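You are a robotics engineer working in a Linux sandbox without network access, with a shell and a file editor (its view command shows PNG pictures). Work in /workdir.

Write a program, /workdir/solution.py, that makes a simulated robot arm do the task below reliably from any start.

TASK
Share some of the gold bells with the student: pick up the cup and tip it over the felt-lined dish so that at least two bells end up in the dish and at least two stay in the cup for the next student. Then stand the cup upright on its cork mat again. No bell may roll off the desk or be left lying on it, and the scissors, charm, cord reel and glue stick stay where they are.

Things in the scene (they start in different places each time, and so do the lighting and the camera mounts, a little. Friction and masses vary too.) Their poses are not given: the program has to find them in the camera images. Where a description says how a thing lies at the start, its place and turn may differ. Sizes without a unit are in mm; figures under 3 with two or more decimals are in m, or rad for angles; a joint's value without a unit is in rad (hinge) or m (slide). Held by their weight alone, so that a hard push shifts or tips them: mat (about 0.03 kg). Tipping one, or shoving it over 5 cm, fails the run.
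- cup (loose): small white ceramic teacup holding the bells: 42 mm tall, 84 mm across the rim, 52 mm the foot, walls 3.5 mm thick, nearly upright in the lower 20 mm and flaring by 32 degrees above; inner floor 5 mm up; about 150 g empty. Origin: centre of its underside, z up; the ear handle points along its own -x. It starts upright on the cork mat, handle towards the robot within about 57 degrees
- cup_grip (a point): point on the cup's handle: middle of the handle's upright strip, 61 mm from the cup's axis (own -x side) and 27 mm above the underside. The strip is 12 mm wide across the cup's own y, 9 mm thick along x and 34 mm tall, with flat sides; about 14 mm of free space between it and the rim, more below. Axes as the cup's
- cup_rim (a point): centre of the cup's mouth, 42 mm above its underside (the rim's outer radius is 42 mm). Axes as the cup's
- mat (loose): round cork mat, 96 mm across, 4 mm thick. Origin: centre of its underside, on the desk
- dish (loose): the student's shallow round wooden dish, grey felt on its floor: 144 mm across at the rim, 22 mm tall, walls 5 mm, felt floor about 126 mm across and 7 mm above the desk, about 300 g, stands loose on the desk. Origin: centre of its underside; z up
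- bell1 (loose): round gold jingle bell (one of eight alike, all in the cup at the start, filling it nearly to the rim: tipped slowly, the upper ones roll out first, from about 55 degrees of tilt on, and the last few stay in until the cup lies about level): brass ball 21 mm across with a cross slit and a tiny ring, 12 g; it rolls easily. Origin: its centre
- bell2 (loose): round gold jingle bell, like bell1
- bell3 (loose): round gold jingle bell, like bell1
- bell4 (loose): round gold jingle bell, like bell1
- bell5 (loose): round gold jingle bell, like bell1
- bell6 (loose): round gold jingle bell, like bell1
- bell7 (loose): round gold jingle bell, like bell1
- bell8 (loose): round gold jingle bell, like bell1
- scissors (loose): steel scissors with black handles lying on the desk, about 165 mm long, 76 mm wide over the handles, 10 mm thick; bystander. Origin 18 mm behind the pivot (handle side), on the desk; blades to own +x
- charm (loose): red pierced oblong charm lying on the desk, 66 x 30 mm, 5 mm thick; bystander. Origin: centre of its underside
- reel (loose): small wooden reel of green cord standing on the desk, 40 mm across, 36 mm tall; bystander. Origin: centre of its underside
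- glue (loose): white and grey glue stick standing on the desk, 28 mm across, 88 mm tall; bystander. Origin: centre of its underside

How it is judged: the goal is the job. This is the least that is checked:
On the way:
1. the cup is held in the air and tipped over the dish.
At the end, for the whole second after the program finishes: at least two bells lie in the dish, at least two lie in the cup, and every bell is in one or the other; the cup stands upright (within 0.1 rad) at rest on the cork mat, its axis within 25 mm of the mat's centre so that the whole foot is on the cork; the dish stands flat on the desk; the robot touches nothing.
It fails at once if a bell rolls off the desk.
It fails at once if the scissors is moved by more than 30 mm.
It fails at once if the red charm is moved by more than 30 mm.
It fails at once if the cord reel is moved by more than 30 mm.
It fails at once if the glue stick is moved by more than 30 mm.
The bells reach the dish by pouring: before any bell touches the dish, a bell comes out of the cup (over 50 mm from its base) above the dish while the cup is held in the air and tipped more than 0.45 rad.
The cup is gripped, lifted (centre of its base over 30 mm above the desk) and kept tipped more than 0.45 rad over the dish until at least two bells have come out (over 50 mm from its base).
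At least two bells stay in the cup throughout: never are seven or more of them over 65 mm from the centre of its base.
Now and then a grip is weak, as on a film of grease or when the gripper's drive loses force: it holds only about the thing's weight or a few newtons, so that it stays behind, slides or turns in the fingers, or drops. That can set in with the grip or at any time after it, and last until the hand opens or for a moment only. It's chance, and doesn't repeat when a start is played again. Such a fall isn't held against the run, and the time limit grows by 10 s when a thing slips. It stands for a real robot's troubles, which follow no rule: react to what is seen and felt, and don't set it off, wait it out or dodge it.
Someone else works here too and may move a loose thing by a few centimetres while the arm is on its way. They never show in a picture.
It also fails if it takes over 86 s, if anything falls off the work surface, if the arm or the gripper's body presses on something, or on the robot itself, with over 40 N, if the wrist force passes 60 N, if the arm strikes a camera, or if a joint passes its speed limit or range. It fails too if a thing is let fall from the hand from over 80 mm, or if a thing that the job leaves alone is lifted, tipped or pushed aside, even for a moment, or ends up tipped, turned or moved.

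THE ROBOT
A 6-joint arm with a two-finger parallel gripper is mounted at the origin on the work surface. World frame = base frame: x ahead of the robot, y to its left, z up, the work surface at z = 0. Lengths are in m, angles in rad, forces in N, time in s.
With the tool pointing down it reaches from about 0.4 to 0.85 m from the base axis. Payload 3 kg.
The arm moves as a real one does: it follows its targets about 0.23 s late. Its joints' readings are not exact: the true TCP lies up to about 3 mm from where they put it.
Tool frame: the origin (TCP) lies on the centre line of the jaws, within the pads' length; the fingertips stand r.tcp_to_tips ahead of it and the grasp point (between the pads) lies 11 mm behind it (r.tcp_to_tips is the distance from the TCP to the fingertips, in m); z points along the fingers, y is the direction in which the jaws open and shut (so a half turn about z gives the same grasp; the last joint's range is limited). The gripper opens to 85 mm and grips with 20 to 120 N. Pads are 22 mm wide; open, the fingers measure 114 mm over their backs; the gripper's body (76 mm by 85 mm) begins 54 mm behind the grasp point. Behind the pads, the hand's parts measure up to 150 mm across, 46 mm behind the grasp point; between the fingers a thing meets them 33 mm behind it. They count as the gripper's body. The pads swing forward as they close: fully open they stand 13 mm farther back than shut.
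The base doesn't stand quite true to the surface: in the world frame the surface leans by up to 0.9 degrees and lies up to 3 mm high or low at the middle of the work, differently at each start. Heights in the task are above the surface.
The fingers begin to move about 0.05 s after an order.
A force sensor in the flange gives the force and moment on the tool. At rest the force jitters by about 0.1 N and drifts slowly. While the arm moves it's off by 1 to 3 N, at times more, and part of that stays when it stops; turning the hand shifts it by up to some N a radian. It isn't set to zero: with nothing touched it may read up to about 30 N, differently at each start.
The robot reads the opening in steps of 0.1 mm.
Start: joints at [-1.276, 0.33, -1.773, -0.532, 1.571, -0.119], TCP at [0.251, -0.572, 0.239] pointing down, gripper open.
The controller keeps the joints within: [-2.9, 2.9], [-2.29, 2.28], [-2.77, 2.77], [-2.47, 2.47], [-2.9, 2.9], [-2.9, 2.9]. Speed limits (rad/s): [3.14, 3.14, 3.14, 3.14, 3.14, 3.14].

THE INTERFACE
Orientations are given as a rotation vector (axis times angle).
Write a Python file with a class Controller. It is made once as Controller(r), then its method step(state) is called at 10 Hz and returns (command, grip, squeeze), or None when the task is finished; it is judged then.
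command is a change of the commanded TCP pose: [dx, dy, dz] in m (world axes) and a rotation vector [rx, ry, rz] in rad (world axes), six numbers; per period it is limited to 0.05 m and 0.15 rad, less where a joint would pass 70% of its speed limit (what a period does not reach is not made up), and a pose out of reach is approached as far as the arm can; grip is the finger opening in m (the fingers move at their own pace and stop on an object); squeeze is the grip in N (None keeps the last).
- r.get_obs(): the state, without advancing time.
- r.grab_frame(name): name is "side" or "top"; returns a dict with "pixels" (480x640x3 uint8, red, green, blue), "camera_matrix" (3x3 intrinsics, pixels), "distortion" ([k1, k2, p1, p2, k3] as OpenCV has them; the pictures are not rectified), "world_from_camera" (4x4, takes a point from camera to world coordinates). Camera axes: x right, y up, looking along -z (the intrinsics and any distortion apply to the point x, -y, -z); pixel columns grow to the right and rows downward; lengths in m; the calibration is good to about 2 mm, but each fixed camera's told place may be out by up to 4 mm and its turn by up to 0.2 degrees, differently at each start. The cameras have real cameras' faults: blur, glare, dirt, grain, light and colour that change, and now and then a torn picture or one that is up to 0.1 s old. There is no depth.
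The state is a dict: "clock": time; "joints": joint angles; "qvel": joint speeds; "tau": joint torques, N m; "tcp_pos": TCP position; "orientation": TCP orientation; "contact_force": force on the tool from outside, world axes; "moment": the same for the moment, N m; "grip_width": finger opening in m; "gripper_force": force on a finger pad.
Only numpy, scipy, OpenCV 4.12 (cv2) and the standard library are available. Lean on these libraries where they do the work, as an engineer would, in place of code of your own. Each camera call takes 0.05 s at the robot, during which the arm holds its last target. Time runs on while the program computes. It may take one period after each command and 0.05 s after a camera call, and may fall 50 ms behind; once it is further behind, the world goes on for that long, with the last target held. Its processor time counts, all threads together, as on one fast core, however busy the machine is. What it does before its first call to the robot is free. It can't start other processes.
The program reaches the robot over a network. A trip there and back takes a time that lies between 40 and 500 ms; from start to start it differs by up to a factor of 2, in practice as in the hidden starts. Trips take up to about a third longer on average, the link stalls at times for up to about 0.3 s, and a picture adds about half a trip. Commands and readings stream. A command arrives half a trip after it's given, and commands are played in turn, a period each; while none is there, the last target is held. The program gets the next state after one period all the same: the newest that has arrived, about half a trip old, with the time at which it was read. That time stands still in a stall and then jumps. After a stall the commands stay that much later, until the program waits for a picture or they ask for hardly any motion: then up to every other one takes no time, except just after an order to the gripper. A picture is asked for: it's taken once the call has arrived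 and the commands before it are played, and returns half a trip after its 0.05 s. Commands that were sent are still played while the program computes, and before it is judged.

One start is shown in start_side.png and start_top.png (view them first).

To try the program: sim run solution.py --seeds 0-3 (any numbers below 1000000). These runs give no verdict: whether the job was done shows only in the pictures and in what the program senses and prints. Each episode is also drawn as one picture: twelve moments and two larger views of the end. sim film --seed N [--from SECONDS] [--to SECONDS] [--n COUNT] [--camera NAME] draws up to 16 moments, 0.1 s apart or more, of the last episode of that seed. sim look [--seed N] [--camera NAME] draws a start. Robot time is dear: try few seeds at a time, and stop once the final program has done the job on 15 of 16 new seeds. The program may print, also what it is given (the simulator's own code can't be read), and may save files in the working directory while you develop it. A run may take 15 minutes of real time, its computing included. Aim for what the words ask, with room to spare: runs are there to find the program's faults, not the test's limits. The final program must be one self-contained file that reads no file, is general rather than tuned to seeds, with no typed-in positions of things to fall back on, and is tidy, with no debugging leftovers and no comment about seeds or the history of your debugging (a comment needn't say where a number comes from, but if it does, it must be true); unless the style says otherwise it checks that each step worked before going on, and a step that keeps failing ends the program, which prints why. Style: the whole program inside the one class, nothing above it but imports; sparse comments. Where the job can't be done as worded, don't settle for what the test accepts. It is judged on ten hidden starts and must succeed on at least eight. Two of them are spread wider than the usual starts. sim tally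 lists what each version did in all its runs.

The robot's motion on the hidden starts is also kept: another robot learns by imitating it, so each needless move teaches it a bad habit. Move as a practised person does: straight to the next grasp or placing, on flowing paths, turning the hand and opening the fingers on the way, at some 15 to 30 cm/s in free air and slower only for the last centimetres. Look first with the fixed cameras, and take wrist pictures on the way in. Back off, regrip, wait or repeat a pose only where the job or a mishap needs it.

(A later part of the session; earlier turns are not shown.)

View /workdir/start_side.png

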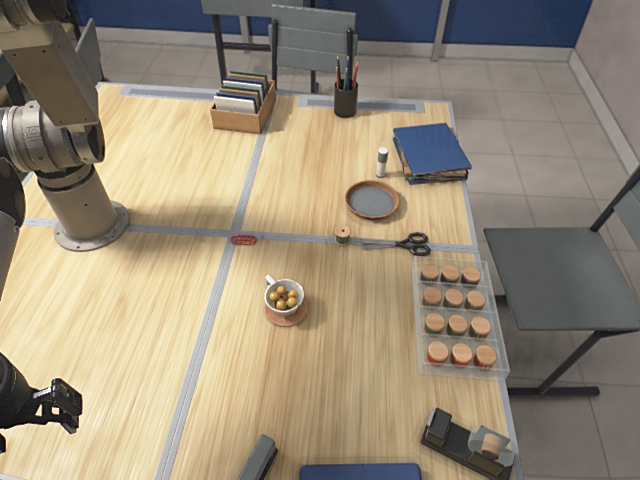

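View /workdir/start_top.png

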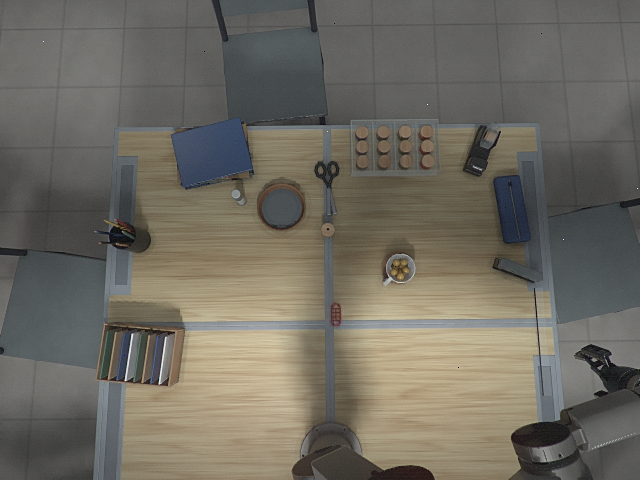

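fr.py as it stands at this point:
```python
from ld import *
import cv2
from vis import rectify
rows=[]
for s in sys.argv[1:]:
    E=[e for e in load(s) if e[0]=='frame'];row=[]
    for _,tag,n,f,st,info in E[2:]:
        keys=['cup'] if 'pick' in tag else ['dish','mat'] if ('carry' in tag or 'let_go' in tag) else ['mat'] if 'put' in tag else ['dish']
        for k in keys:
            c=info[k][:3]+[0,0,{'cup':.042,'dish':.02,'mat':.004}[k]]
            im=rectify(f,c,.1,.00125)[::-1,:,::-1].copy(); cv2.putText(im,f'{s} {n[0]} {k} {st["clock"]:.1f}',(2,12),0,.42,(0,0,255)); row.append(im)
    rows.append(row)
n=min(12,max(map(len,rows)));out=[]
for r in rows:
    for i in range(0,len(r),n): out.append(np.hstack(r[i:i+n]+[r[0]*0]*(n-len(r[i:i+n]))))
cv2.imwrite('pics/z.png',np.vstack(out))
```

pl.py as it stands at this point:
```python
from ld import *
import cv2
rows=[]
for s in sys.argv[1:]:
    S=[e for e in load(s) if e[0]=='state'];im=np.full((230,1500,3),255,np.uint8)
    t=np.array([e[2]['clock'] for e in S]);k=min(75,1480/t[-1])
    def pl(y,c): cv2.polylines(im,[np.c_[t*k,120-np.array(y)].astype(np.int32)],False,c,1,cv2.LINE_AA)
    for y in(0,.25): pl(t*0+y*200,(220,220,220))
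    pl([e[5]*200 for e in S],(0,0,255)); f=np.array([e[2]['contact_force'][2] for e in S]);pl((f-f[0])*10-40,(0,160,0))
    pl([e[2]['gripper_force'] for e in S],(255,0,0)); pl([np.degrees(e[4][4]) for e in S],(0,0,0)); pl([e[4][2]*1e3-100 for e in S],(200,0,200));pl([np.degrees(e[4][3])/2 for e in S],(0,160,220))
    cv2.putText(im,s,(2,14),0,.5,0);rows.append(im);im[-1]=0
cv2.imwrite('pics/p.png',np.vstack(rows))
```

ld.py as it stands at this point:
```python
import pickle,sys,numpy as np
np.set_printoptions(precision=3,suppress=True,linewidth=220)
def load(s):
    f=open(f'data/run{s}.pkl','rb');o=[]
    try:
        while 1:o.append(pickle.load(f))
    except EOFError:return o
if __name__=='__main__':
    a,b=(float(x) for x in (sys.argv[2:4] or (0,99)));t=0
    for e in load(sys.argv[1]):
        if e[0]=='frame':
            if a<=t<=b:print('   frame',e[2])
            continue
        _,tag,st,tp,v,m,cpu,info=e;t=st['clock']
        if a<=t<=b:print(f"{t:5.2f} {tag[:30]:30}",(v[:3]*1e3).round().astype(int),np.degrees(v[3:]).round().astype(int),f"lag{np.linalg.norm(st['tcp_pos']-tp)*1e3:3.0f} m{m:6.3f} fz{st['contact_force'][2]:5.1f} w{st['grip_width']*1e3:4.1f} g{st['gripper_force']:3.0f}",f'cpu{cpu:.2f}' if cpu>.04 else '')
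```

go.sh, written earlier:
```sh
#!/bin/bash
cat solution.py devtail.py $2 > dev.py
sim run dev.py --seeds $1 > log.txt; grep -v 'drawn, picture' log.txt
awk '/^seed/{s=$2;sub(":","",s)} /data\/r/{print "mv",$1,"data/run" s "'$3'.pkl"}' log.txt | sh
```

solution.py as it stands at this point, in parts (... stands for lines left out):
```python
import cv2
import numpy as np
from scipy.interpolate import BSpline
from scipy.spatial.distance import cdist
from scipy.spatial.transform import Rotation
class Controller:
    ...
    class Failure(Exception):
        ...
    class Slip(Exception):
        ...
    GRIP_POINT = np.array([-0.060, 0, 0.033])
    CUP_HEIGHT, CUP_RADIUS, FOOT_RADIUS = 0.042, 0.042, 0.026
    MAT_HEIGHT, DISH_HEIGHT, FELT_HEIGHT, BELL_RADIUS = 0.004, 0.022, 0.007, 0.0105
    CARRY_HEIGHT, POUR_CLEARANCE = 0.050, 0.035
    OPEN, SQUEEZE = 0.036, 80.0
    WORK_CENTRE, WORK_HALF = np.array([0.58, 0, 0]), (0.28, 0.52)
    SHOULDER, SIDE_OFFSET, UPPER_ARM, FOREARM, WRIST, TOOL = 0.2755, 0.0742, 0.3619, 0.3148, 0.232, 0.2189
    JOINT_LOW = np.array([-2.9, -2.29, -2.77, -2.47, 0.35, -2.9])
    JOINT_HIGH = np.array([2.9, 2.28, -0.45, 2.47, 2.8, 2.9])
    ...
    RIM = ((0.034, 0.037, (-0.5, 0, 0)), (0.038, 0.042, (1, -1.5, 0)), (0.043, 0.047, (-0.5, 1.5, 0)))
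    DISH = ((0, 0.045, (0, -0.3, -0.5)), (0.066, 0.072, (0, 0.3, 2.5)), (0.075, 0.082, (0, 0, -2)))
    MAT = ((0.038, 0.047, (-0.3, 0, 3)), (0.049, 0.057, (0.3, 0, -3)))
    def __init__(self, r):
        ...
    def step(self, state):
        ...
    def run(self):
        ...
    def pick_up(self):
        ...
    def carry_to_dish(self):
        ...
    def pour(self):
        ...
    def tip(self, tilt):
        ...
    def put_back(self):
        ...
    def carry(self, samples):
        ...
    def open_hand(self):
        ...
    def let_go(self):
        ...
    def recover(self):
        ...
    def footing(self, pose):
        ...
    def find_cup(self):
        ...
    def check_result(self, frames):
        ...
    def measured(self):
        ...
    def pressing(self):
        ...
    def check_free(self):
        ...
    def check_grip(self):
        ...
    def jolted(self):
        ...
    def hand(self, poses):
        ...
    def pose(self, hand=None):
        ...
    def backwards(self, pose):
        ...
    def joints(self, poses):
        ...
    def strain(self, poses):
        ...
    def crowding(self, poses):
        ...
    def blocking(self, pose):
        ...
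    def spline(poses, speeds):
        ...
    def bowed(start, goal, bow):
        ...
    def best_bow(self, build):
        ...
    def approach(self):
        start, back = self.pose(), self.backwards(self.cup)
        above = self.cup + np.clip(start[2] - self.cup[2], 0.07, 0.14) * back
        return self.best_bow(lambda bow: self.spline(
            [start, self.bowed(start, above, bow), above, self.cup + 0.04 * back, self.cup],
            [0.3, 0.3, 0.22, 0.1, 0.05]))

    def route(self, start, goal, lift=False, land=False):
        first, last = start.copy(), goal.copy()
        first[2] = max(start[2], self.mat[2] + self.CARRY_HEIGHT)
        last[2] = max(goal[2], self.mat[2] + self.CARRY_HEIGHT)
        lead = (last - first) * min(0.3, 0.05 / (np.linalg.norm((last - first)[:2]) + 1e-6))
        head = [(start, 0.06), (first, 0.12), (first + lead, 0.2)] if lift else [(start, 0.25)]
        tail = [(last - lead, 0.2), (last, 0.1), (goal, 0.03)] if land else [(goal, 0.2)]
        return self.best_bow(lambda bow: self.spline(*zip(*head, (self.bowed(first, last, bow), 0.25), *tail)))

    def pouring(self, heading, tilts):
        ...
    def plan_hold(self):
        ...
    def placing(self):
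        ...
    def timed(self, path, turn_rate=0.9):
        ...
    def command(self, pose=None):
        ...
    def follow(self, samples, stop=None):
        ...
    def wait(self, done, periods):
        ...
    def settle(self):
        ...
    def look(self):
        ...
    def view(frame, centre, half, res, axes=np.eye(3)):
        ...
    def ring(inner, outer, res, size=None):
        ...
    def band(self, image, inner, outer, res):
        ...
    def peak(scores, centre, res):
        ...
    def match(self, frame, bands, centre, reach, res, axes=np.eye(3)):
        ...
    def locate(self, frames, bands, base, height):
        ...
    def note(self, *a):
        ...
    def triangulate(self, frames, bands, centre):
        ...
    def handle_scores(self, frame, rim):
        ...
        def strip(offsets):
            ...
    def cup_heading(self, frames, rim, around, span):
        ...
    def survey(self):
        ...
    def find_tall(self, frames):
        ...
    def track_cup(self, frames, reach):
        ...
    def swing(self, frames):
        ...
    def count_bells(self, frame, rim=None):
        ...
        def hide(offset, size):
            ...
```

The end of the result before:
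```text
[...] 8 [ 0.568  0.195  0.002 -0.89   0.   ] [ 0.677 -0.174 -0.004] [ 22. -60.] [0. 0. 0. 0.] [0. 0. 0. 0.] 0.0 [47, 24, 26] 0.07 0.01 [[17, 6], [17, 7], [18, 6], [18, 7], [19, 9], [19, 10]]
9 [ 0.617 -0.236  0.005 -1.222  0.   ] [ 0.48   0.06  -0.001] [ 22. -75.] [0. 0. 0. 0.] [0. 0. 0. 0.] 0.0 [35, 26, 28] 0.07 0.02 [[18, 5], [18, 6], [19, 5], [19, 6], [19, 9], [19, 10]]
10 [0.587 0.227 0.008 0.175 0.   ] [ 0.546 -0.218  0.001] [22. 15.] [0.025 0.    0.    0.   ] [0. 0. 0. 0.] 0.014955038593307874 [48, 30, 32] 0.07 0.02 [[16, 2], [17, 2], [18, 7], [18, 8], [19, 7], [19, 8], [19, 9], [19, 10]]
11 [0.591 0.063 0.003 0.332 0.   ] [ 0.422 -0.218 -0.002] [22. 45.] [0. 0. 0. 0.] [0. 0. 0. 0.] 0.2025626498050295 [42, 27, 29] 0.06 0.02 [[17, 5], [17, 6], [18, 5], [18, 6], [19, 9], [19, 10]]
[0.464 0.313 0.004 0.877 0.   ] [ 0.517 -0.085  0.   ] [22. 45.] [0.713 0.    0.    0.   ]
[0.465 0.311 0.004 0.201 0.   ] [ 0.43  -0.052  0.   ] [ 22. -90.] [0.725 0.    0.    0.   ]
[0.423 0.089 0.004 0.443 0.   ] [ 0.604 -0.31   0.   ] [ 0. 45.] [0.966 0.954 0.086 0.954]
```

```bash
cd /workdir; python3 - <<'E'
s=open('solution.py').read()
s=s.replace('''        return self.best_bow(lambda bow: self.spline(
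            [start, self.bowed(start, above, bow), above,''','''        upright = np.r_[above[:4], start[4]]
        return self.best_bow(lambda bow: self.spline(
            [start, self.bowed(start, upright, bow), above,''')
open('solution.py','w').write(s)
E
./go.sh 0-3; ./go.sh 8-11; python3 fr.py 0 1 2 3 8 9 10 11; python3 pl.py 0 1 2 3 8 9 10 11
```

View /workdir/pics/z.png

View /workdir/pics/p.png

```text
seed 0: ran (19.45 s, 0.08 s of it while the program computed)
  peaks (forces smoothed over 0.04 s; joint_speed as a share of its limit): {'wrist_N': 4.6, 'joint_speed': 0.27}
  printed:
    data/r15418_23988.pkl
      4.2 track [0. 0. 0.] 0.3
      8.6 locate 2 0.022 [-0.002 -0.002  0.   ] 0.3
      8.6 locate 2 0.004 [-0.01 -0.01  0.  ] 0.22
      11.6 count 4
      15.0 locate 1 0.004 [ 0.004 -0.042  0.   ] 0.1
      15.0 locate 2 0.004 [0.002 0.    0.   ] 0.13
      17.9 track [0.    0.002 0.   ] 0.32
      17.9 count 5
      17.9 count 5
    The cup is back on its mat; 5 bells are seen in the dish.
    {'cup': [0.487, 0.254, 0.005, 0.838, 0.0], 'dish': [0.484, -0.093, -0.002], 'mat': [0.487, 0.254, 0.002], 'pitch': 0.384, 'heading': 1.047}
seed 1: ran (19.68 s, 0.09 s of it while the program computed)
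  peaks (forces smoothed over 0.04 s; joint_speed as a share of its limit): {'wrist_N': 6.86, 'joint_speed': 0.35}
  printed:
    data/r15417_23988.pkl
      2.3 track [0. 0. 0.] 0.82
      8.0 locate 2 0.022 [ 0.002 -0.008  0.   ] 0.35
      8.0 locate 2 0.004 [ 0.012 -0.01   0.   ] 0.36
      11.0 count 4
      15.6 locate 1 0.004 [ 0.    -0.002  0.   ] 0.47
      18.1 track [0.003 0.003 0.   ] 0.75
      18.1 count 4
      18.1 count 5
    The cup is back on its mat; 5 bells are seen in the dish.
    {'cup': [0.468, -0.255, -0.001, -0.436, 0.0], 'dish': [0.616, 0.348, -0.007], 'mat': [0.465, -0.258, -0.004], 'pitch': 0.14, 'heading': -0.785}
seed 2: ran (16.5 s, 0.07 s of it while the program computed)
  peaks (forces smoothed over 0.04 s; joint_speed as a share of its limit): {'wrist_N': 2.65, 'joint_speed': 0.53}; upsets: ['dish was moved 19 mm at 4.5 s']
  printed:
    data/r15416_23988.pkl
      3.5 track [0. 0. 0.] 0.57
      6.8 locate 2 0.022 [ 0.016 -0.01   0.   ] 0.43
      6.8 locate 2 0.004 [-0.004 -0.002  0.   ] 0.41
      9.9 count 5
      12.4 locate 1 0.004 [0.002 0.    0.   ] 0.29
      14.9 track [0.001 0.002 0.   ] 0.59
      14.9 count 5
      14.9 count 5
    The cup is back on its mat; 5 bells are seen in the dish.
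    {'cup': [0.595, 0.053, 0.003, -0.349, 0.0], 'dish': [0.571, -0.131, -0.001], 'mat': [0.595, 0.053, 0.0], 'pitch': 0.384, 'heading': -0.785}
seed 3: ran (18.42 s, 0.07 s of it while the program computed)
  peaks (forces smoothed over 0.04 s; joint_speed as a share of its limit): {'wrist_N': 3.09, 'joint_speed': 0.54}; upsets: ['dish was moved 25 mm at 5.8 s']
  printed:
    data/r15419_23988.pkl
      2.3 track [0. 0. 0.] 0.72
      7.2 locate 2 0.022 [-0.014  0.02   0.   ] 0.27
      7.2 locate 2 0.004 [0.01  0.004 0.   ] 0.37
      10.2 count 5
      14.4 locate 1 0.004 [ 0.    -0.002  0.   ] 0.38
      16.9 track [ 0.001 -0.002  0.   ] 0.65
      16.9 count 5
      16.9 count 5
    The cup is back on its mat; 5 bells are seen in the dish.
    {'cup': [0.577, -0.268, 0.002, 0.157, 0.0], 'dish': [0.509, 0.183, -0.004], 'mat': [0.577, -0.268, -0.001], 'pitch': 0.384, 'heading': -0.262}
4 run
seed 8: ran (18.52 s, 0.07 s of it while the program computed)
  peaks (forces smoothed over 0.04 s; joint_speed as a share of its limit): {'wrist_N': 21.98, 'joint_speed': 0.45}; upsets: ['dish was moved 16 mm at 7.8 s']
  printed:
    data/r20239_24021.pkl
      4.0 track [0. 0. 0.] 0.72
      8.1 locate 2 0.022 [0.01 0.01 0.  ] 0.33
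      8.1 locate 2 0.004 [0.004 0.008 0.   ] 0.06
      11.0 count 5
      14.1 locate 1 0.004 [-0.068  0.022  0.   ] 0.13
      14.1 locate 2 0.004 [ 0.002 -0.026  0.   ] 0.07
      17.0 track [0.001 0.    0.   ] 0.6
      17.0 count 5
      17.0 count 5
    The cup is back on its mat; 5 bells are seen in the dish.
    {'cup': [0.57, 0.169, 0.001, -0.89, 0.0], 'dish': [0.687, -0.164, -0.004], 'mat': [0.57, 0.169, -0.002], 'pitch': 0.384, 'heading': -1.047}
seed 9: ran (17.6 s, 0.08 s of it while the program computed)
  peaks (forces smoothed over 0.04 s; joint_speed as a share of its limit): {'wrist_N': 2.96, 'joint_speed': 0.29}; upsets: ['dish was moved 22 mm at 5.9 s']
  printed:
    data/r20237_24021.pkl
      2.7 track [0. 0. 0.] 0.7
      7.2 locate 2 0.022 [-0.022 -0.012  0.   ] 0.3
      7.2 locate 2 0.004 [ 0.002 -0.002  0.   ] 0.33
      10.1 count 5
      13.5 locate 1 0.004 [-0.004  0.     0.   ] 0.38
      16.0 track [0.003 0.    0.   ] 0.61
      16.0 count 5
      16.0 count 4
    The cup is back on its mat; 5 bells are seen in the dish.
    {'cup': [0.619, -0.238, 0.004, -1.222, 0.0], 'dish': [0.458, 0.048, -0.001], 'mat': [0.619, -0.238, 0.001], 'pitch': 0.384, 'heading': -1.309}
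seed 10: ran (19.44 s, 0.08 s of it while the program computed)
  peaks (forces smoothed over 0.04 s; joint_speed as a share of its limit): {'wrist_N': 3.88, 'joint_speed': 0.45}
  printed:
    data/r20236_24021.pkl
      4.0 track [0.001 0.    0.   ] 0.49
      8.7 locate 2 0.022 [-0.002  0.     0.   ] 0.3
      8.7 locate 2 0.004 [-0.01  -0.008  0.   ] 0.16
      11.7 count 5
      15.4 locate 1 0.004 [0.    0.004 0.   ] 0.12
      17.9 track [0.001 0.002 0.   ] 0.49
      17.9 count 5
      17.9 count 5
    The cup is back on its mat; 5 bells are seen in the dish.
    {'cup': [0.577, 0.219, 0.007, 0.175, 0.0], 'dish': [0.544, -0.218, 0.001], 'mat': [0.577, 0.219, 0.004], 'pitch': 0.384, 'heading': 0.262}
seed 11: ran (18.33 s, 0.09 s of it while the program computed)
  peaks (forces smoothed over 0.04 s; joint_speed as a share of its limit): {'wrist_N': 4.17, 'joint_speed': 0.28}
  printed:
    data/r20240_24021.pkl
      3.4 track [0. 0. 0.] 0.48
      7.9 locate 2 0.022 [ 0.    -0.002  0.   ] 0.26
      7.9 locate 2 0.004 [0. 0. 0.] 0.32
      10.9 count 5
      14.3 locate 1 0.004 [0. 0. 0.] 0.22
      16.8 track [0.    0.002 0.   ] 0.37
      16.8 count 1
      16.8 count 5
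    The cup is back on its mat; 5 bells are seen in the dish.
    {'cup': [0.591, 0.063, 0.002, 0.332, 0.0], 'dish': [0.422, -0.22, -0.002], 'mat': [0.591, 0.063, -0.001], 'pitch': 0.384, 'heading': 0.785}
4 run
```

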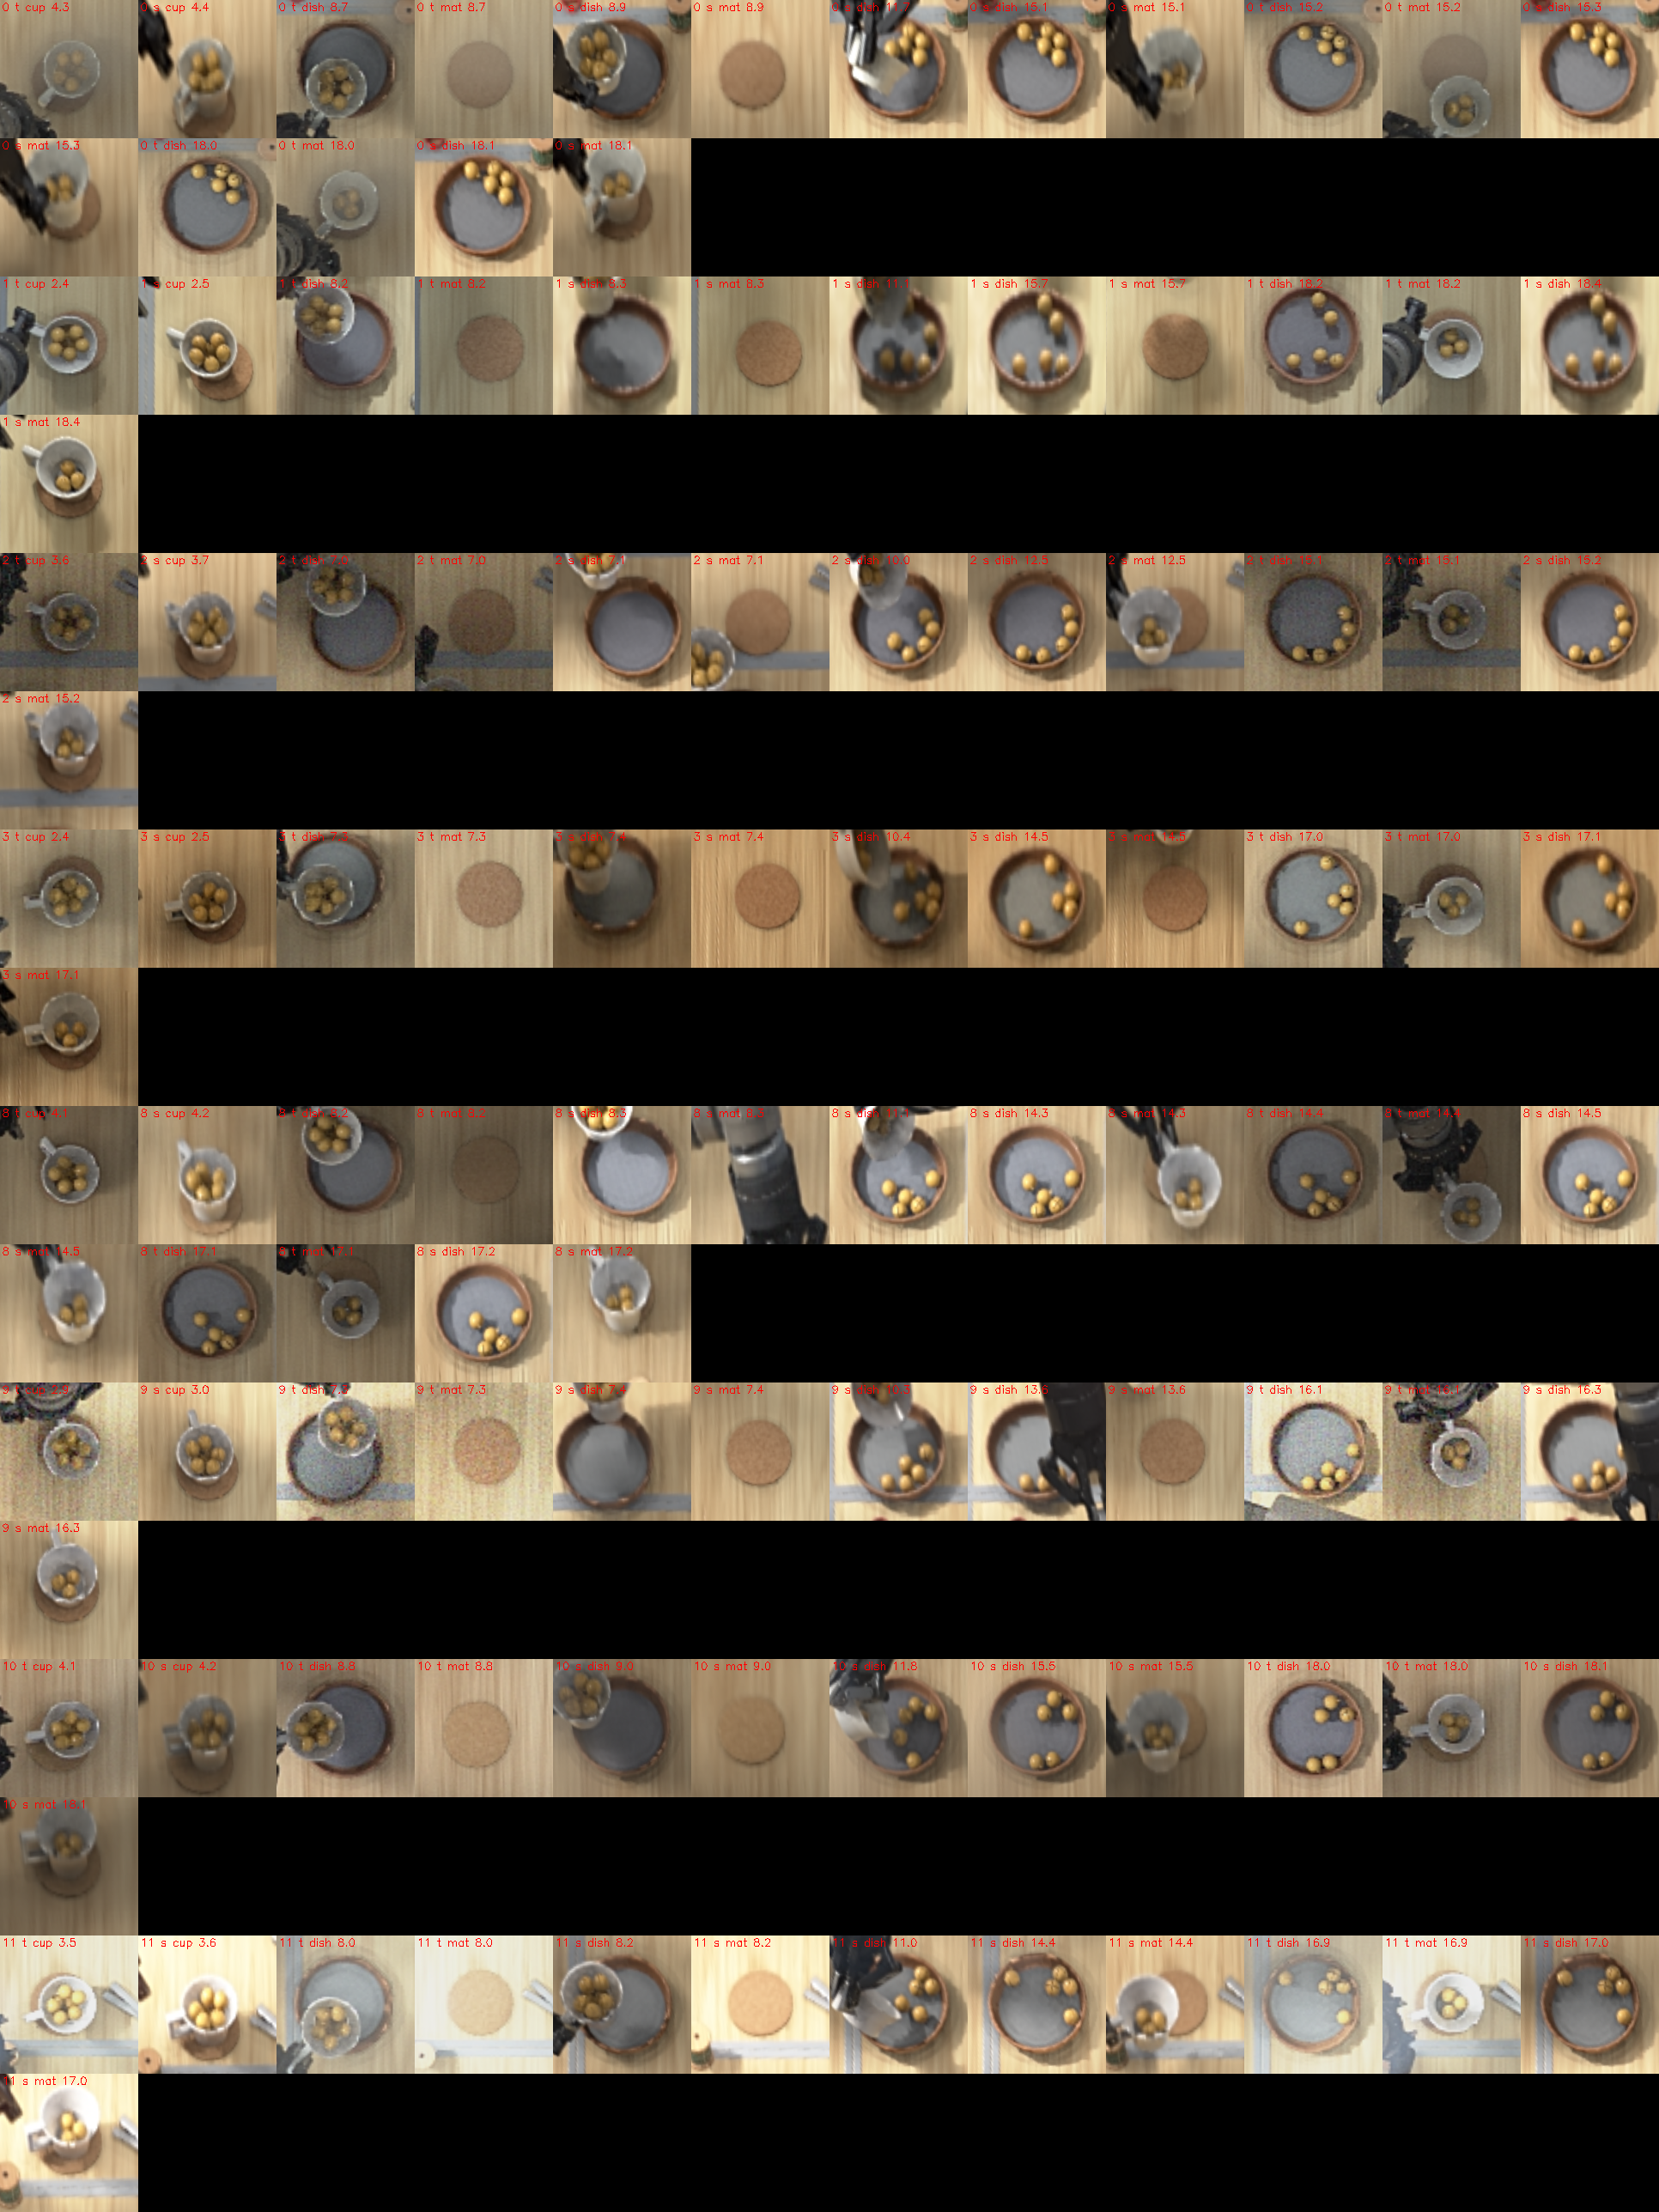

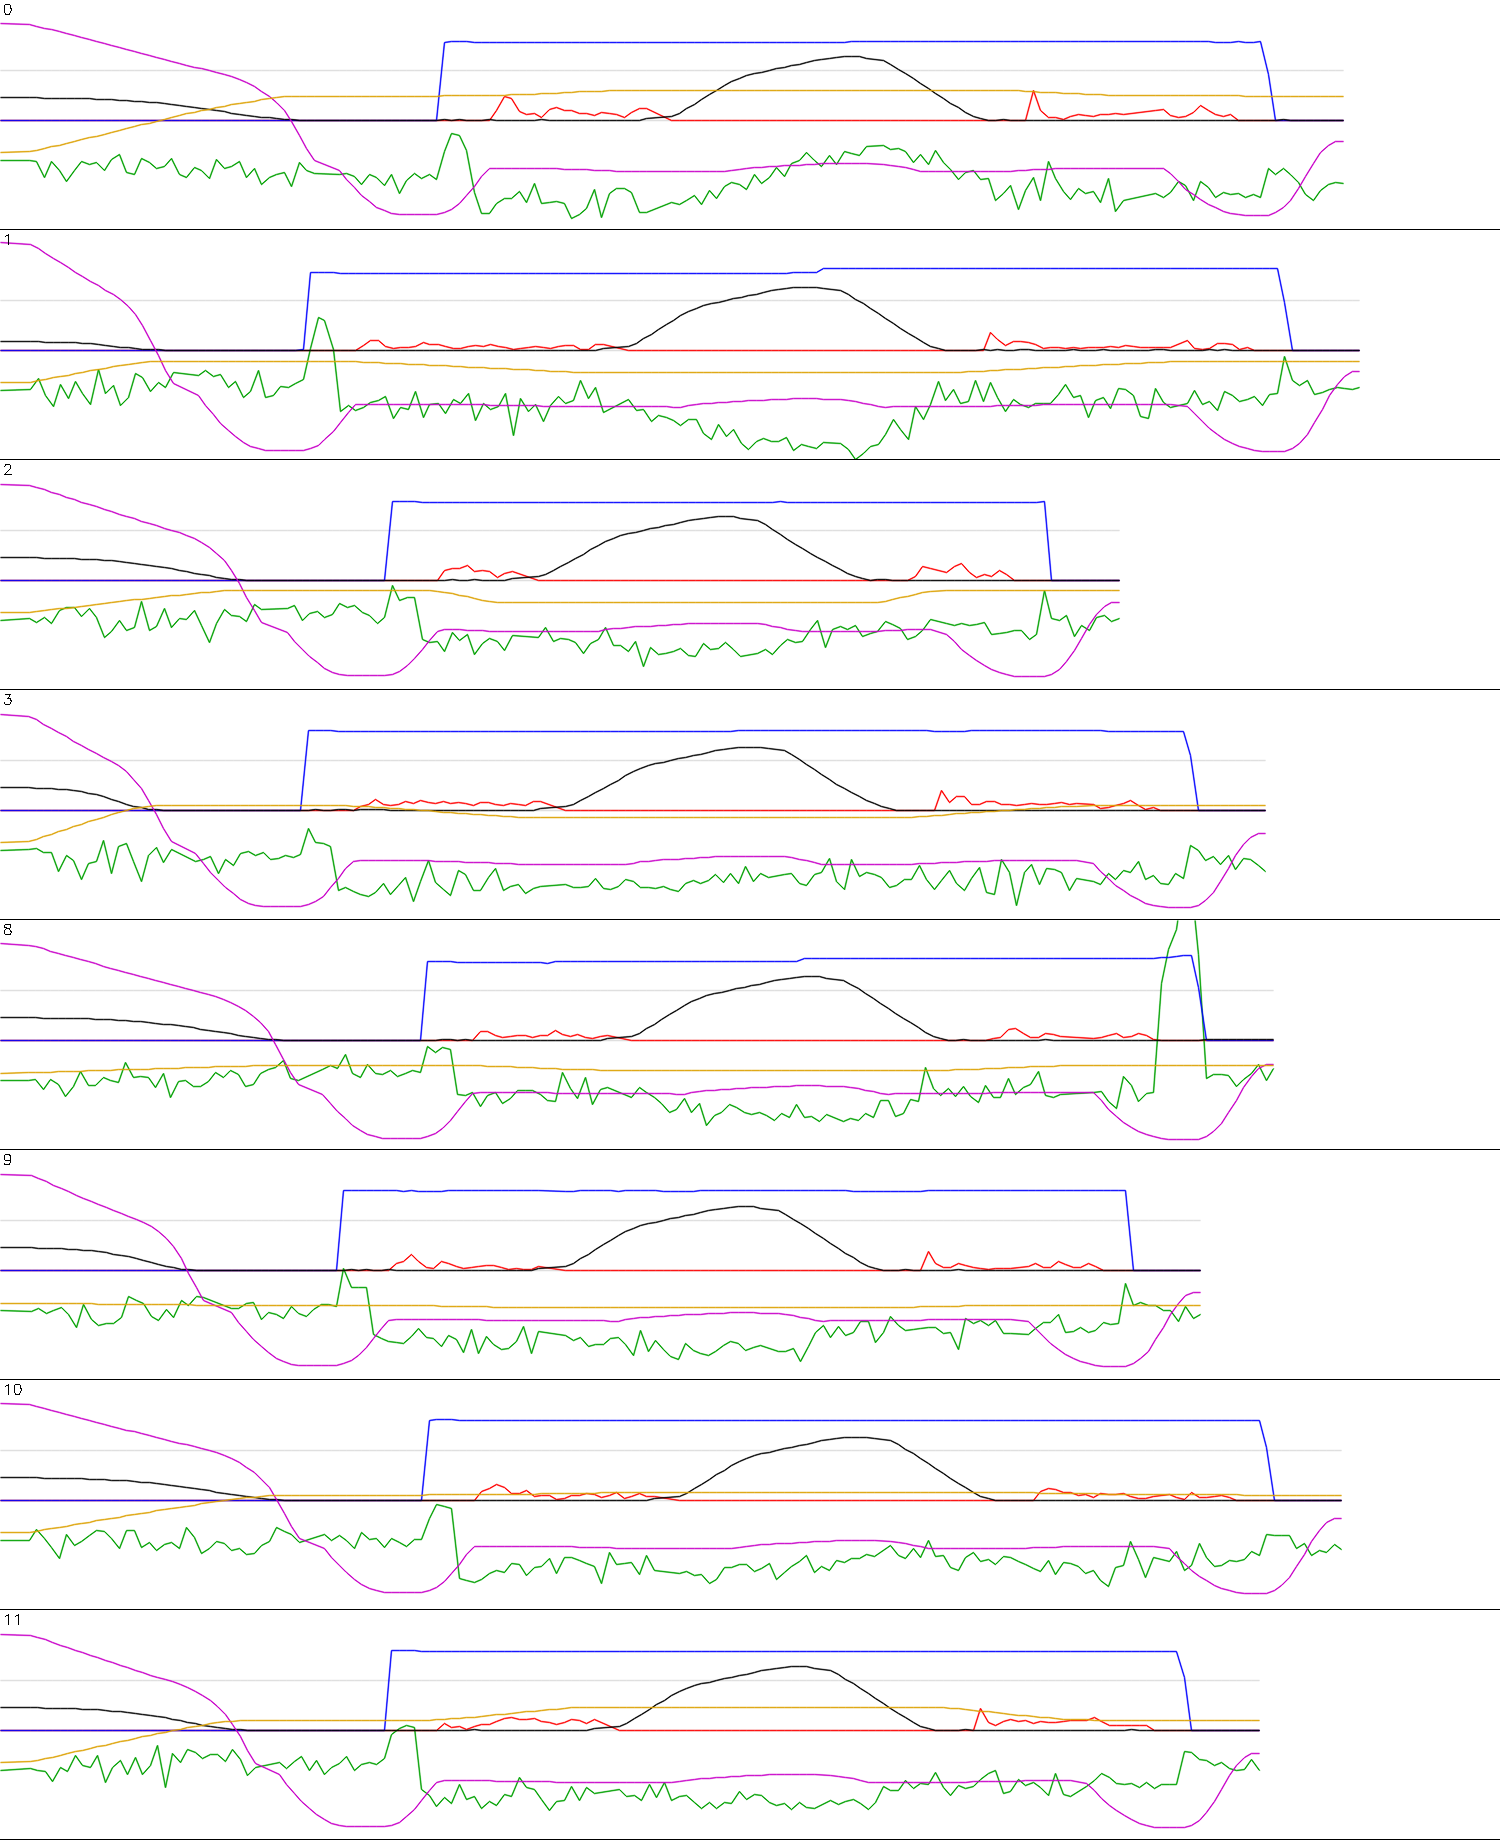

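```bash
cd /workdir; python3 ld.py 8 6.9 7.7;python3 ld.py 8 10.2 11;  python3 ld.py 8 14.6 16.6; cat > mt.py <<'E'
from ld import *
import cv2
from solution import Controller as C
from scipy.spatial.transform import Rotation as Rot
c=C(None);c.note=print
def edge(frame,centre,radius,reach,res=.002):
    n=round(radius/res)+2
    V=cv2.GaussianBlur(c.view(frame,centre,n*res+reach,res),(0,0),1)
    b,y,r=cv2.split(V)
    wood=cv2.erode(np.uint8((y>np.percentile(y,70)-.15)&(b>np.percentile(b,70)-.9)),np.ones((3,3)))
    f=3*r-.4*b
    g=np.dstack([cv2.Sobel(f,-1,1,0),cv2.Sobel(f,-1,0,1)])/8
    g*=(wood/(np.linalg.norm(g,axis=2)+.015))[...,None]
    yy,xx=np.mgrid[-n:n+1,-n:n+1];d=np.hypot(xx,yy)+1e-9
    T=-c.ring(radius-.002,radius+.002,res,n*res)[...,None]*np.dstack([xx/d,yy/d])
    return cv2.matchTemplate(g.astype(np.float32),T.astype(np.float32),cv2.TM_CCORR)
for s in sys.argv[1:]:
    E=[e for e in load(s) if e[0]=='frame'];base=E[2][5]['mat'];o=f'{s:3}'
    for _,tag,n,f,st,info in E:
        if 'pick' in tag or 'start' in tag:continue
        S=edge(f,base+[0,0,.004],.048,.06);p,m=c.peak(S,base,.002);S2=S.copy();cv2.circle(S2,cv2.minMaxLoc(S)[3],5,0,-1)
        o+=f'|{n[0]}{(p-base)[0]*1e3:4.0f}{(p-base)[1]*1e3:4.0f} {m:.2f} {S2.max():.2f}'
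    print(o)
E
python3 mt.py 0 1 2 3 4 5 6 7 8 9 10 11
```

```text
 6.90 carry_to_dish/carry            [601  66  48] [-55   0] lag 74 m 0.021 fz 11.2 w10.6 g 78 
 7.00 carry_to_dish/carry            [607  44  48] [-55   0] lag 77 m 0.021 fz 11.3 w10.6 g 78 
 7.10 carry_to_dish/carry            [612  23  48] [-56   0] lag 79 m 0.012 fz 11.3 w10.6 g 78 
 7.20 carry_to_dish/carry            [618   1  47] [-56   0] lag 80 m 0.023 fz 10.9 w10.6 g 78 
 7.30 carry_to_dish/carry            [623 -20  47] [-57   0] lag 80 m 0.023 fz 10.2 w10.6 g 77 
 7.40 carry_to_dish/carry            [629 -41  47] [-58   0] lag 80 m 0.046 fz 10.1 w10.6 g 78 
 7.50 carry_to_dish/carry            [634 -61  47] [-58   0] lag 79 m 0.030 fz 13.1 w10.6 g 78 
 7.60 carry_to_dish/carry            [639 -81  47] [-59   0] lag 78 m 0.019 fz 11.5 w10.6 g 78 
 7.70 carry_to_dish/carry            [ 644 -101   46] [-59   0] lag 77 m 0.025 fz 10.4 w10.6 g 78 
10.22 pour/tip/follow                [ 653 -105   53] [-60  57] lag  6 m 0.000 fz  8.8 w10.6 g 79 
10.32 pour/tip/follow                [ 653 -106   53] [-60  59] lag  7 m 0.000 fz  8.3 w10.6 g 79 
10.43 pour/tip/follow                [ 653 -106   54] [-60  61] lag  7 m 0.000 fz  9.0 w10.6 g 79 
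10.53 pour/tip/follow                [ 654 -106   54] [-60  62] lag  6 m 0.000 fz  8.6 w10.6 g 79 
10.62 pour/tip/follow                [ 654 -106   54] [-60  63] lag  5 m 0.000 fz  9.9 w10.6 g 79 
10.72 pour/tip/follow                [ 654 -106   54] [-60  63] lag  4 m 0.000 fz  8.6 w10.5 g 81 
10.82 pour/wait                      [ 654 -106   54] [-60  63] lag  2 m 0.000 fz  8.7 w10.5 g 81 
10.93 pour/wait                      [ 654 -106   54] [-60  63] lag  2 m 0.000 fz  8.2 w10.5 g 81 
   frame side
14.68 put_back/carry                 [571 168  39] [-51   0] lag 19 m 0.015 fz 11.2 w10.5 g 81 
14.78 put_back/carry                 [571 169  31] [-51   0] lag 23 m 0.024 fz 10.2 w10.5 g 81 
14.88 put_back/carry                 [571 169  24] [-51   0] lag 27 m 0.030 fz  9.5 w10.5 g 81 
14.98 put_back/carry                 [570 169  18] [-51   0] lag 30 m 0.011 fz 12.6 w10.5 g 81 
15.08 put_back/carry                 [570 169  13] [-51   0] lag 26 m 0.016 fz 11.8 w10.5 g 81 
15.18 put_back/carry                 [570 169   9] [-51   0] lag 22 m 0.033 fz 10.2 w10.5 g 81 
15.28 put_back/carry                 [570 169   5] [-51   0] lag 18 m 0.020 fz 11.0 w10.5 g 81 
15.38 put_back/carry                 [570 169   3] [-51   0] lag 13 m 0.004 fz 11.0 w10.5 g 81 
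15.48 put_back/carry                 [570 169   2] [-51   0] lag 11 m 0.000 fz 21.9 w10.5 g 82 
15.58 put_back/carry                 [570 169   1] [-51   0] lag 10 m 0.000 fz 25.4 w10.6 g 83 
15.68 put_back/settle/wait           [570 169   1] [-51   0] lag  7 m 0.000 fz 27.4 w10.6 g 84 
15.78 put_back/settle/wait           [570 169   1] [-51   0] lag  5 m 0.000 fz 32.4 w10.6 g 85 
15.88 put_back/let_go/open_hand/wait [570 169   1] [-51   0] lag  4 m 0.000 fz 32.0 w10.6 g 85 
15.98 put_back/let_go/open_hand/wait [570 169   1] [-51   0] lag  3 m 0.000 fz 24.9 w11.1 g 52 
16.08 put_back/let_go/follow         [570 170   3] [-51   0] lag  2 m 0.000 fz 12.5 w25.2 g  0 
16.18 put_back/let_go/follow         [569 171   8] [-51   0] lag  8 m 0.000 fz 12.9 w35.9 g  0 
16.28 put_back/let_go/follow         [567 174  16] [-51   0] lag 16 m 0.000 fz 12.9 w36.0 g  0 
16.38 put_back/let_go/follow         [564 177  27] [-51   0] lag 28 m 0.000 fz 12.8 w36.0 g  0 
16.48 put_back/let_go/follow         [561 181  40] [-51   0] lag 37 m 0.000 fz 11.7 w36.0 g  0 
16.58 put_back/let_go/follow         [557 185  53] [-51   0] lag 43 m 0.000 fz 12.4 w36.0 g  0 
0  |t  -6  -8 0.74 0.26|s -12 -10 0.84 0.41|s -10 -10 0.29 0.25|s -40 -28 0.20 0.18|t  -6  -6 0.41 0.23|s -10 -12 0.49 0.29|t  -6 -12 0.19 0.19|s  -8 -12 0.49 0.33
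1  |t  10  -4 0.86 0.45|s  12 -12 0.88 0.41|s  14 -12 0.88 0.45|s  14 -12 0.89 0.46|t  12  -2 0.30 0.16|s  12 -14 0.53 0.32
2  |t  -2   2 0.71 0.37|s  -2   2 0.72 0.46|s  40   6 0.22 0.21|s  -2   4 0.50 0.37|t  -4   2 0.28 0.23|s  -4   4 0.48 0.35
3  |t   8   6 0.86 0.38|s  10   2 0.87 0.34|s  10   2 0.87 0.34|s  10   4 0.85 0.41|t   6   6 0.40 0.26|s  10   2 0.42 0.25
4  |t   2 -10 0.88 0.36|s   0 -12 0.48 0.30|s   2 -12 0.87 0.38|t   6 -14 0.34 0.20|s   4 -12 0.55 0.35
5  |t -12  -2 0.80 0.36|s -10  -8 0.83 0.45|s -10  -8 0.82 0.42|t -14   0 0.31 0.23|s -12 -12 0.60 0.46
6  |t   2  14 0.68 0.33|s   8  14 0.75 0.37|s  -8   8 0.30 0.28|t   2  12 0.29 0.22|s   8  14 0.54 0.34
7  |t   0   6 0.82 0.25|s   2   4 0.88 0.43|s   2   4 0.88 0.43|t   2   6 0.27 0.26|s   0   2 0.51 0.37
8  |t   6   8 0.67 0.35|s  60  60 0.09 0.09|s -40 -60 0.27 0.23|s  -2  -2 0.30 0.22|t  26 -24 0.18 0.18|s   2  -4 0.35 0.32|t   2  12 0.39 0.23|s   2 -18 0.27 0.27
9  |t   4   0 0.84 0.43|s  -2  -2 0.87 0.37|s  -2  -2 0.87 0.39|s  -2  -2 0.87 0.39|t   2   0 0.31 0.24|s  -2  -2 0.51 0.32
10 |t -10 -10 0.72 0.32|s -12  -6 0.70 0.40|s -10  -4 0.58 0.40|s  -8  -4 0.36 0.24|t -10 -12 0.32 0.22|s -10 -10 0.52 0.31
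11 |t  -4   2 0.80 0.41|s   0   0 0.88 0.40|s   0   0 0.87 0.39|s   0   2 0.56 0.30|t -24  -4 0.26 0.26|s   0   0 0.46 0.29
```

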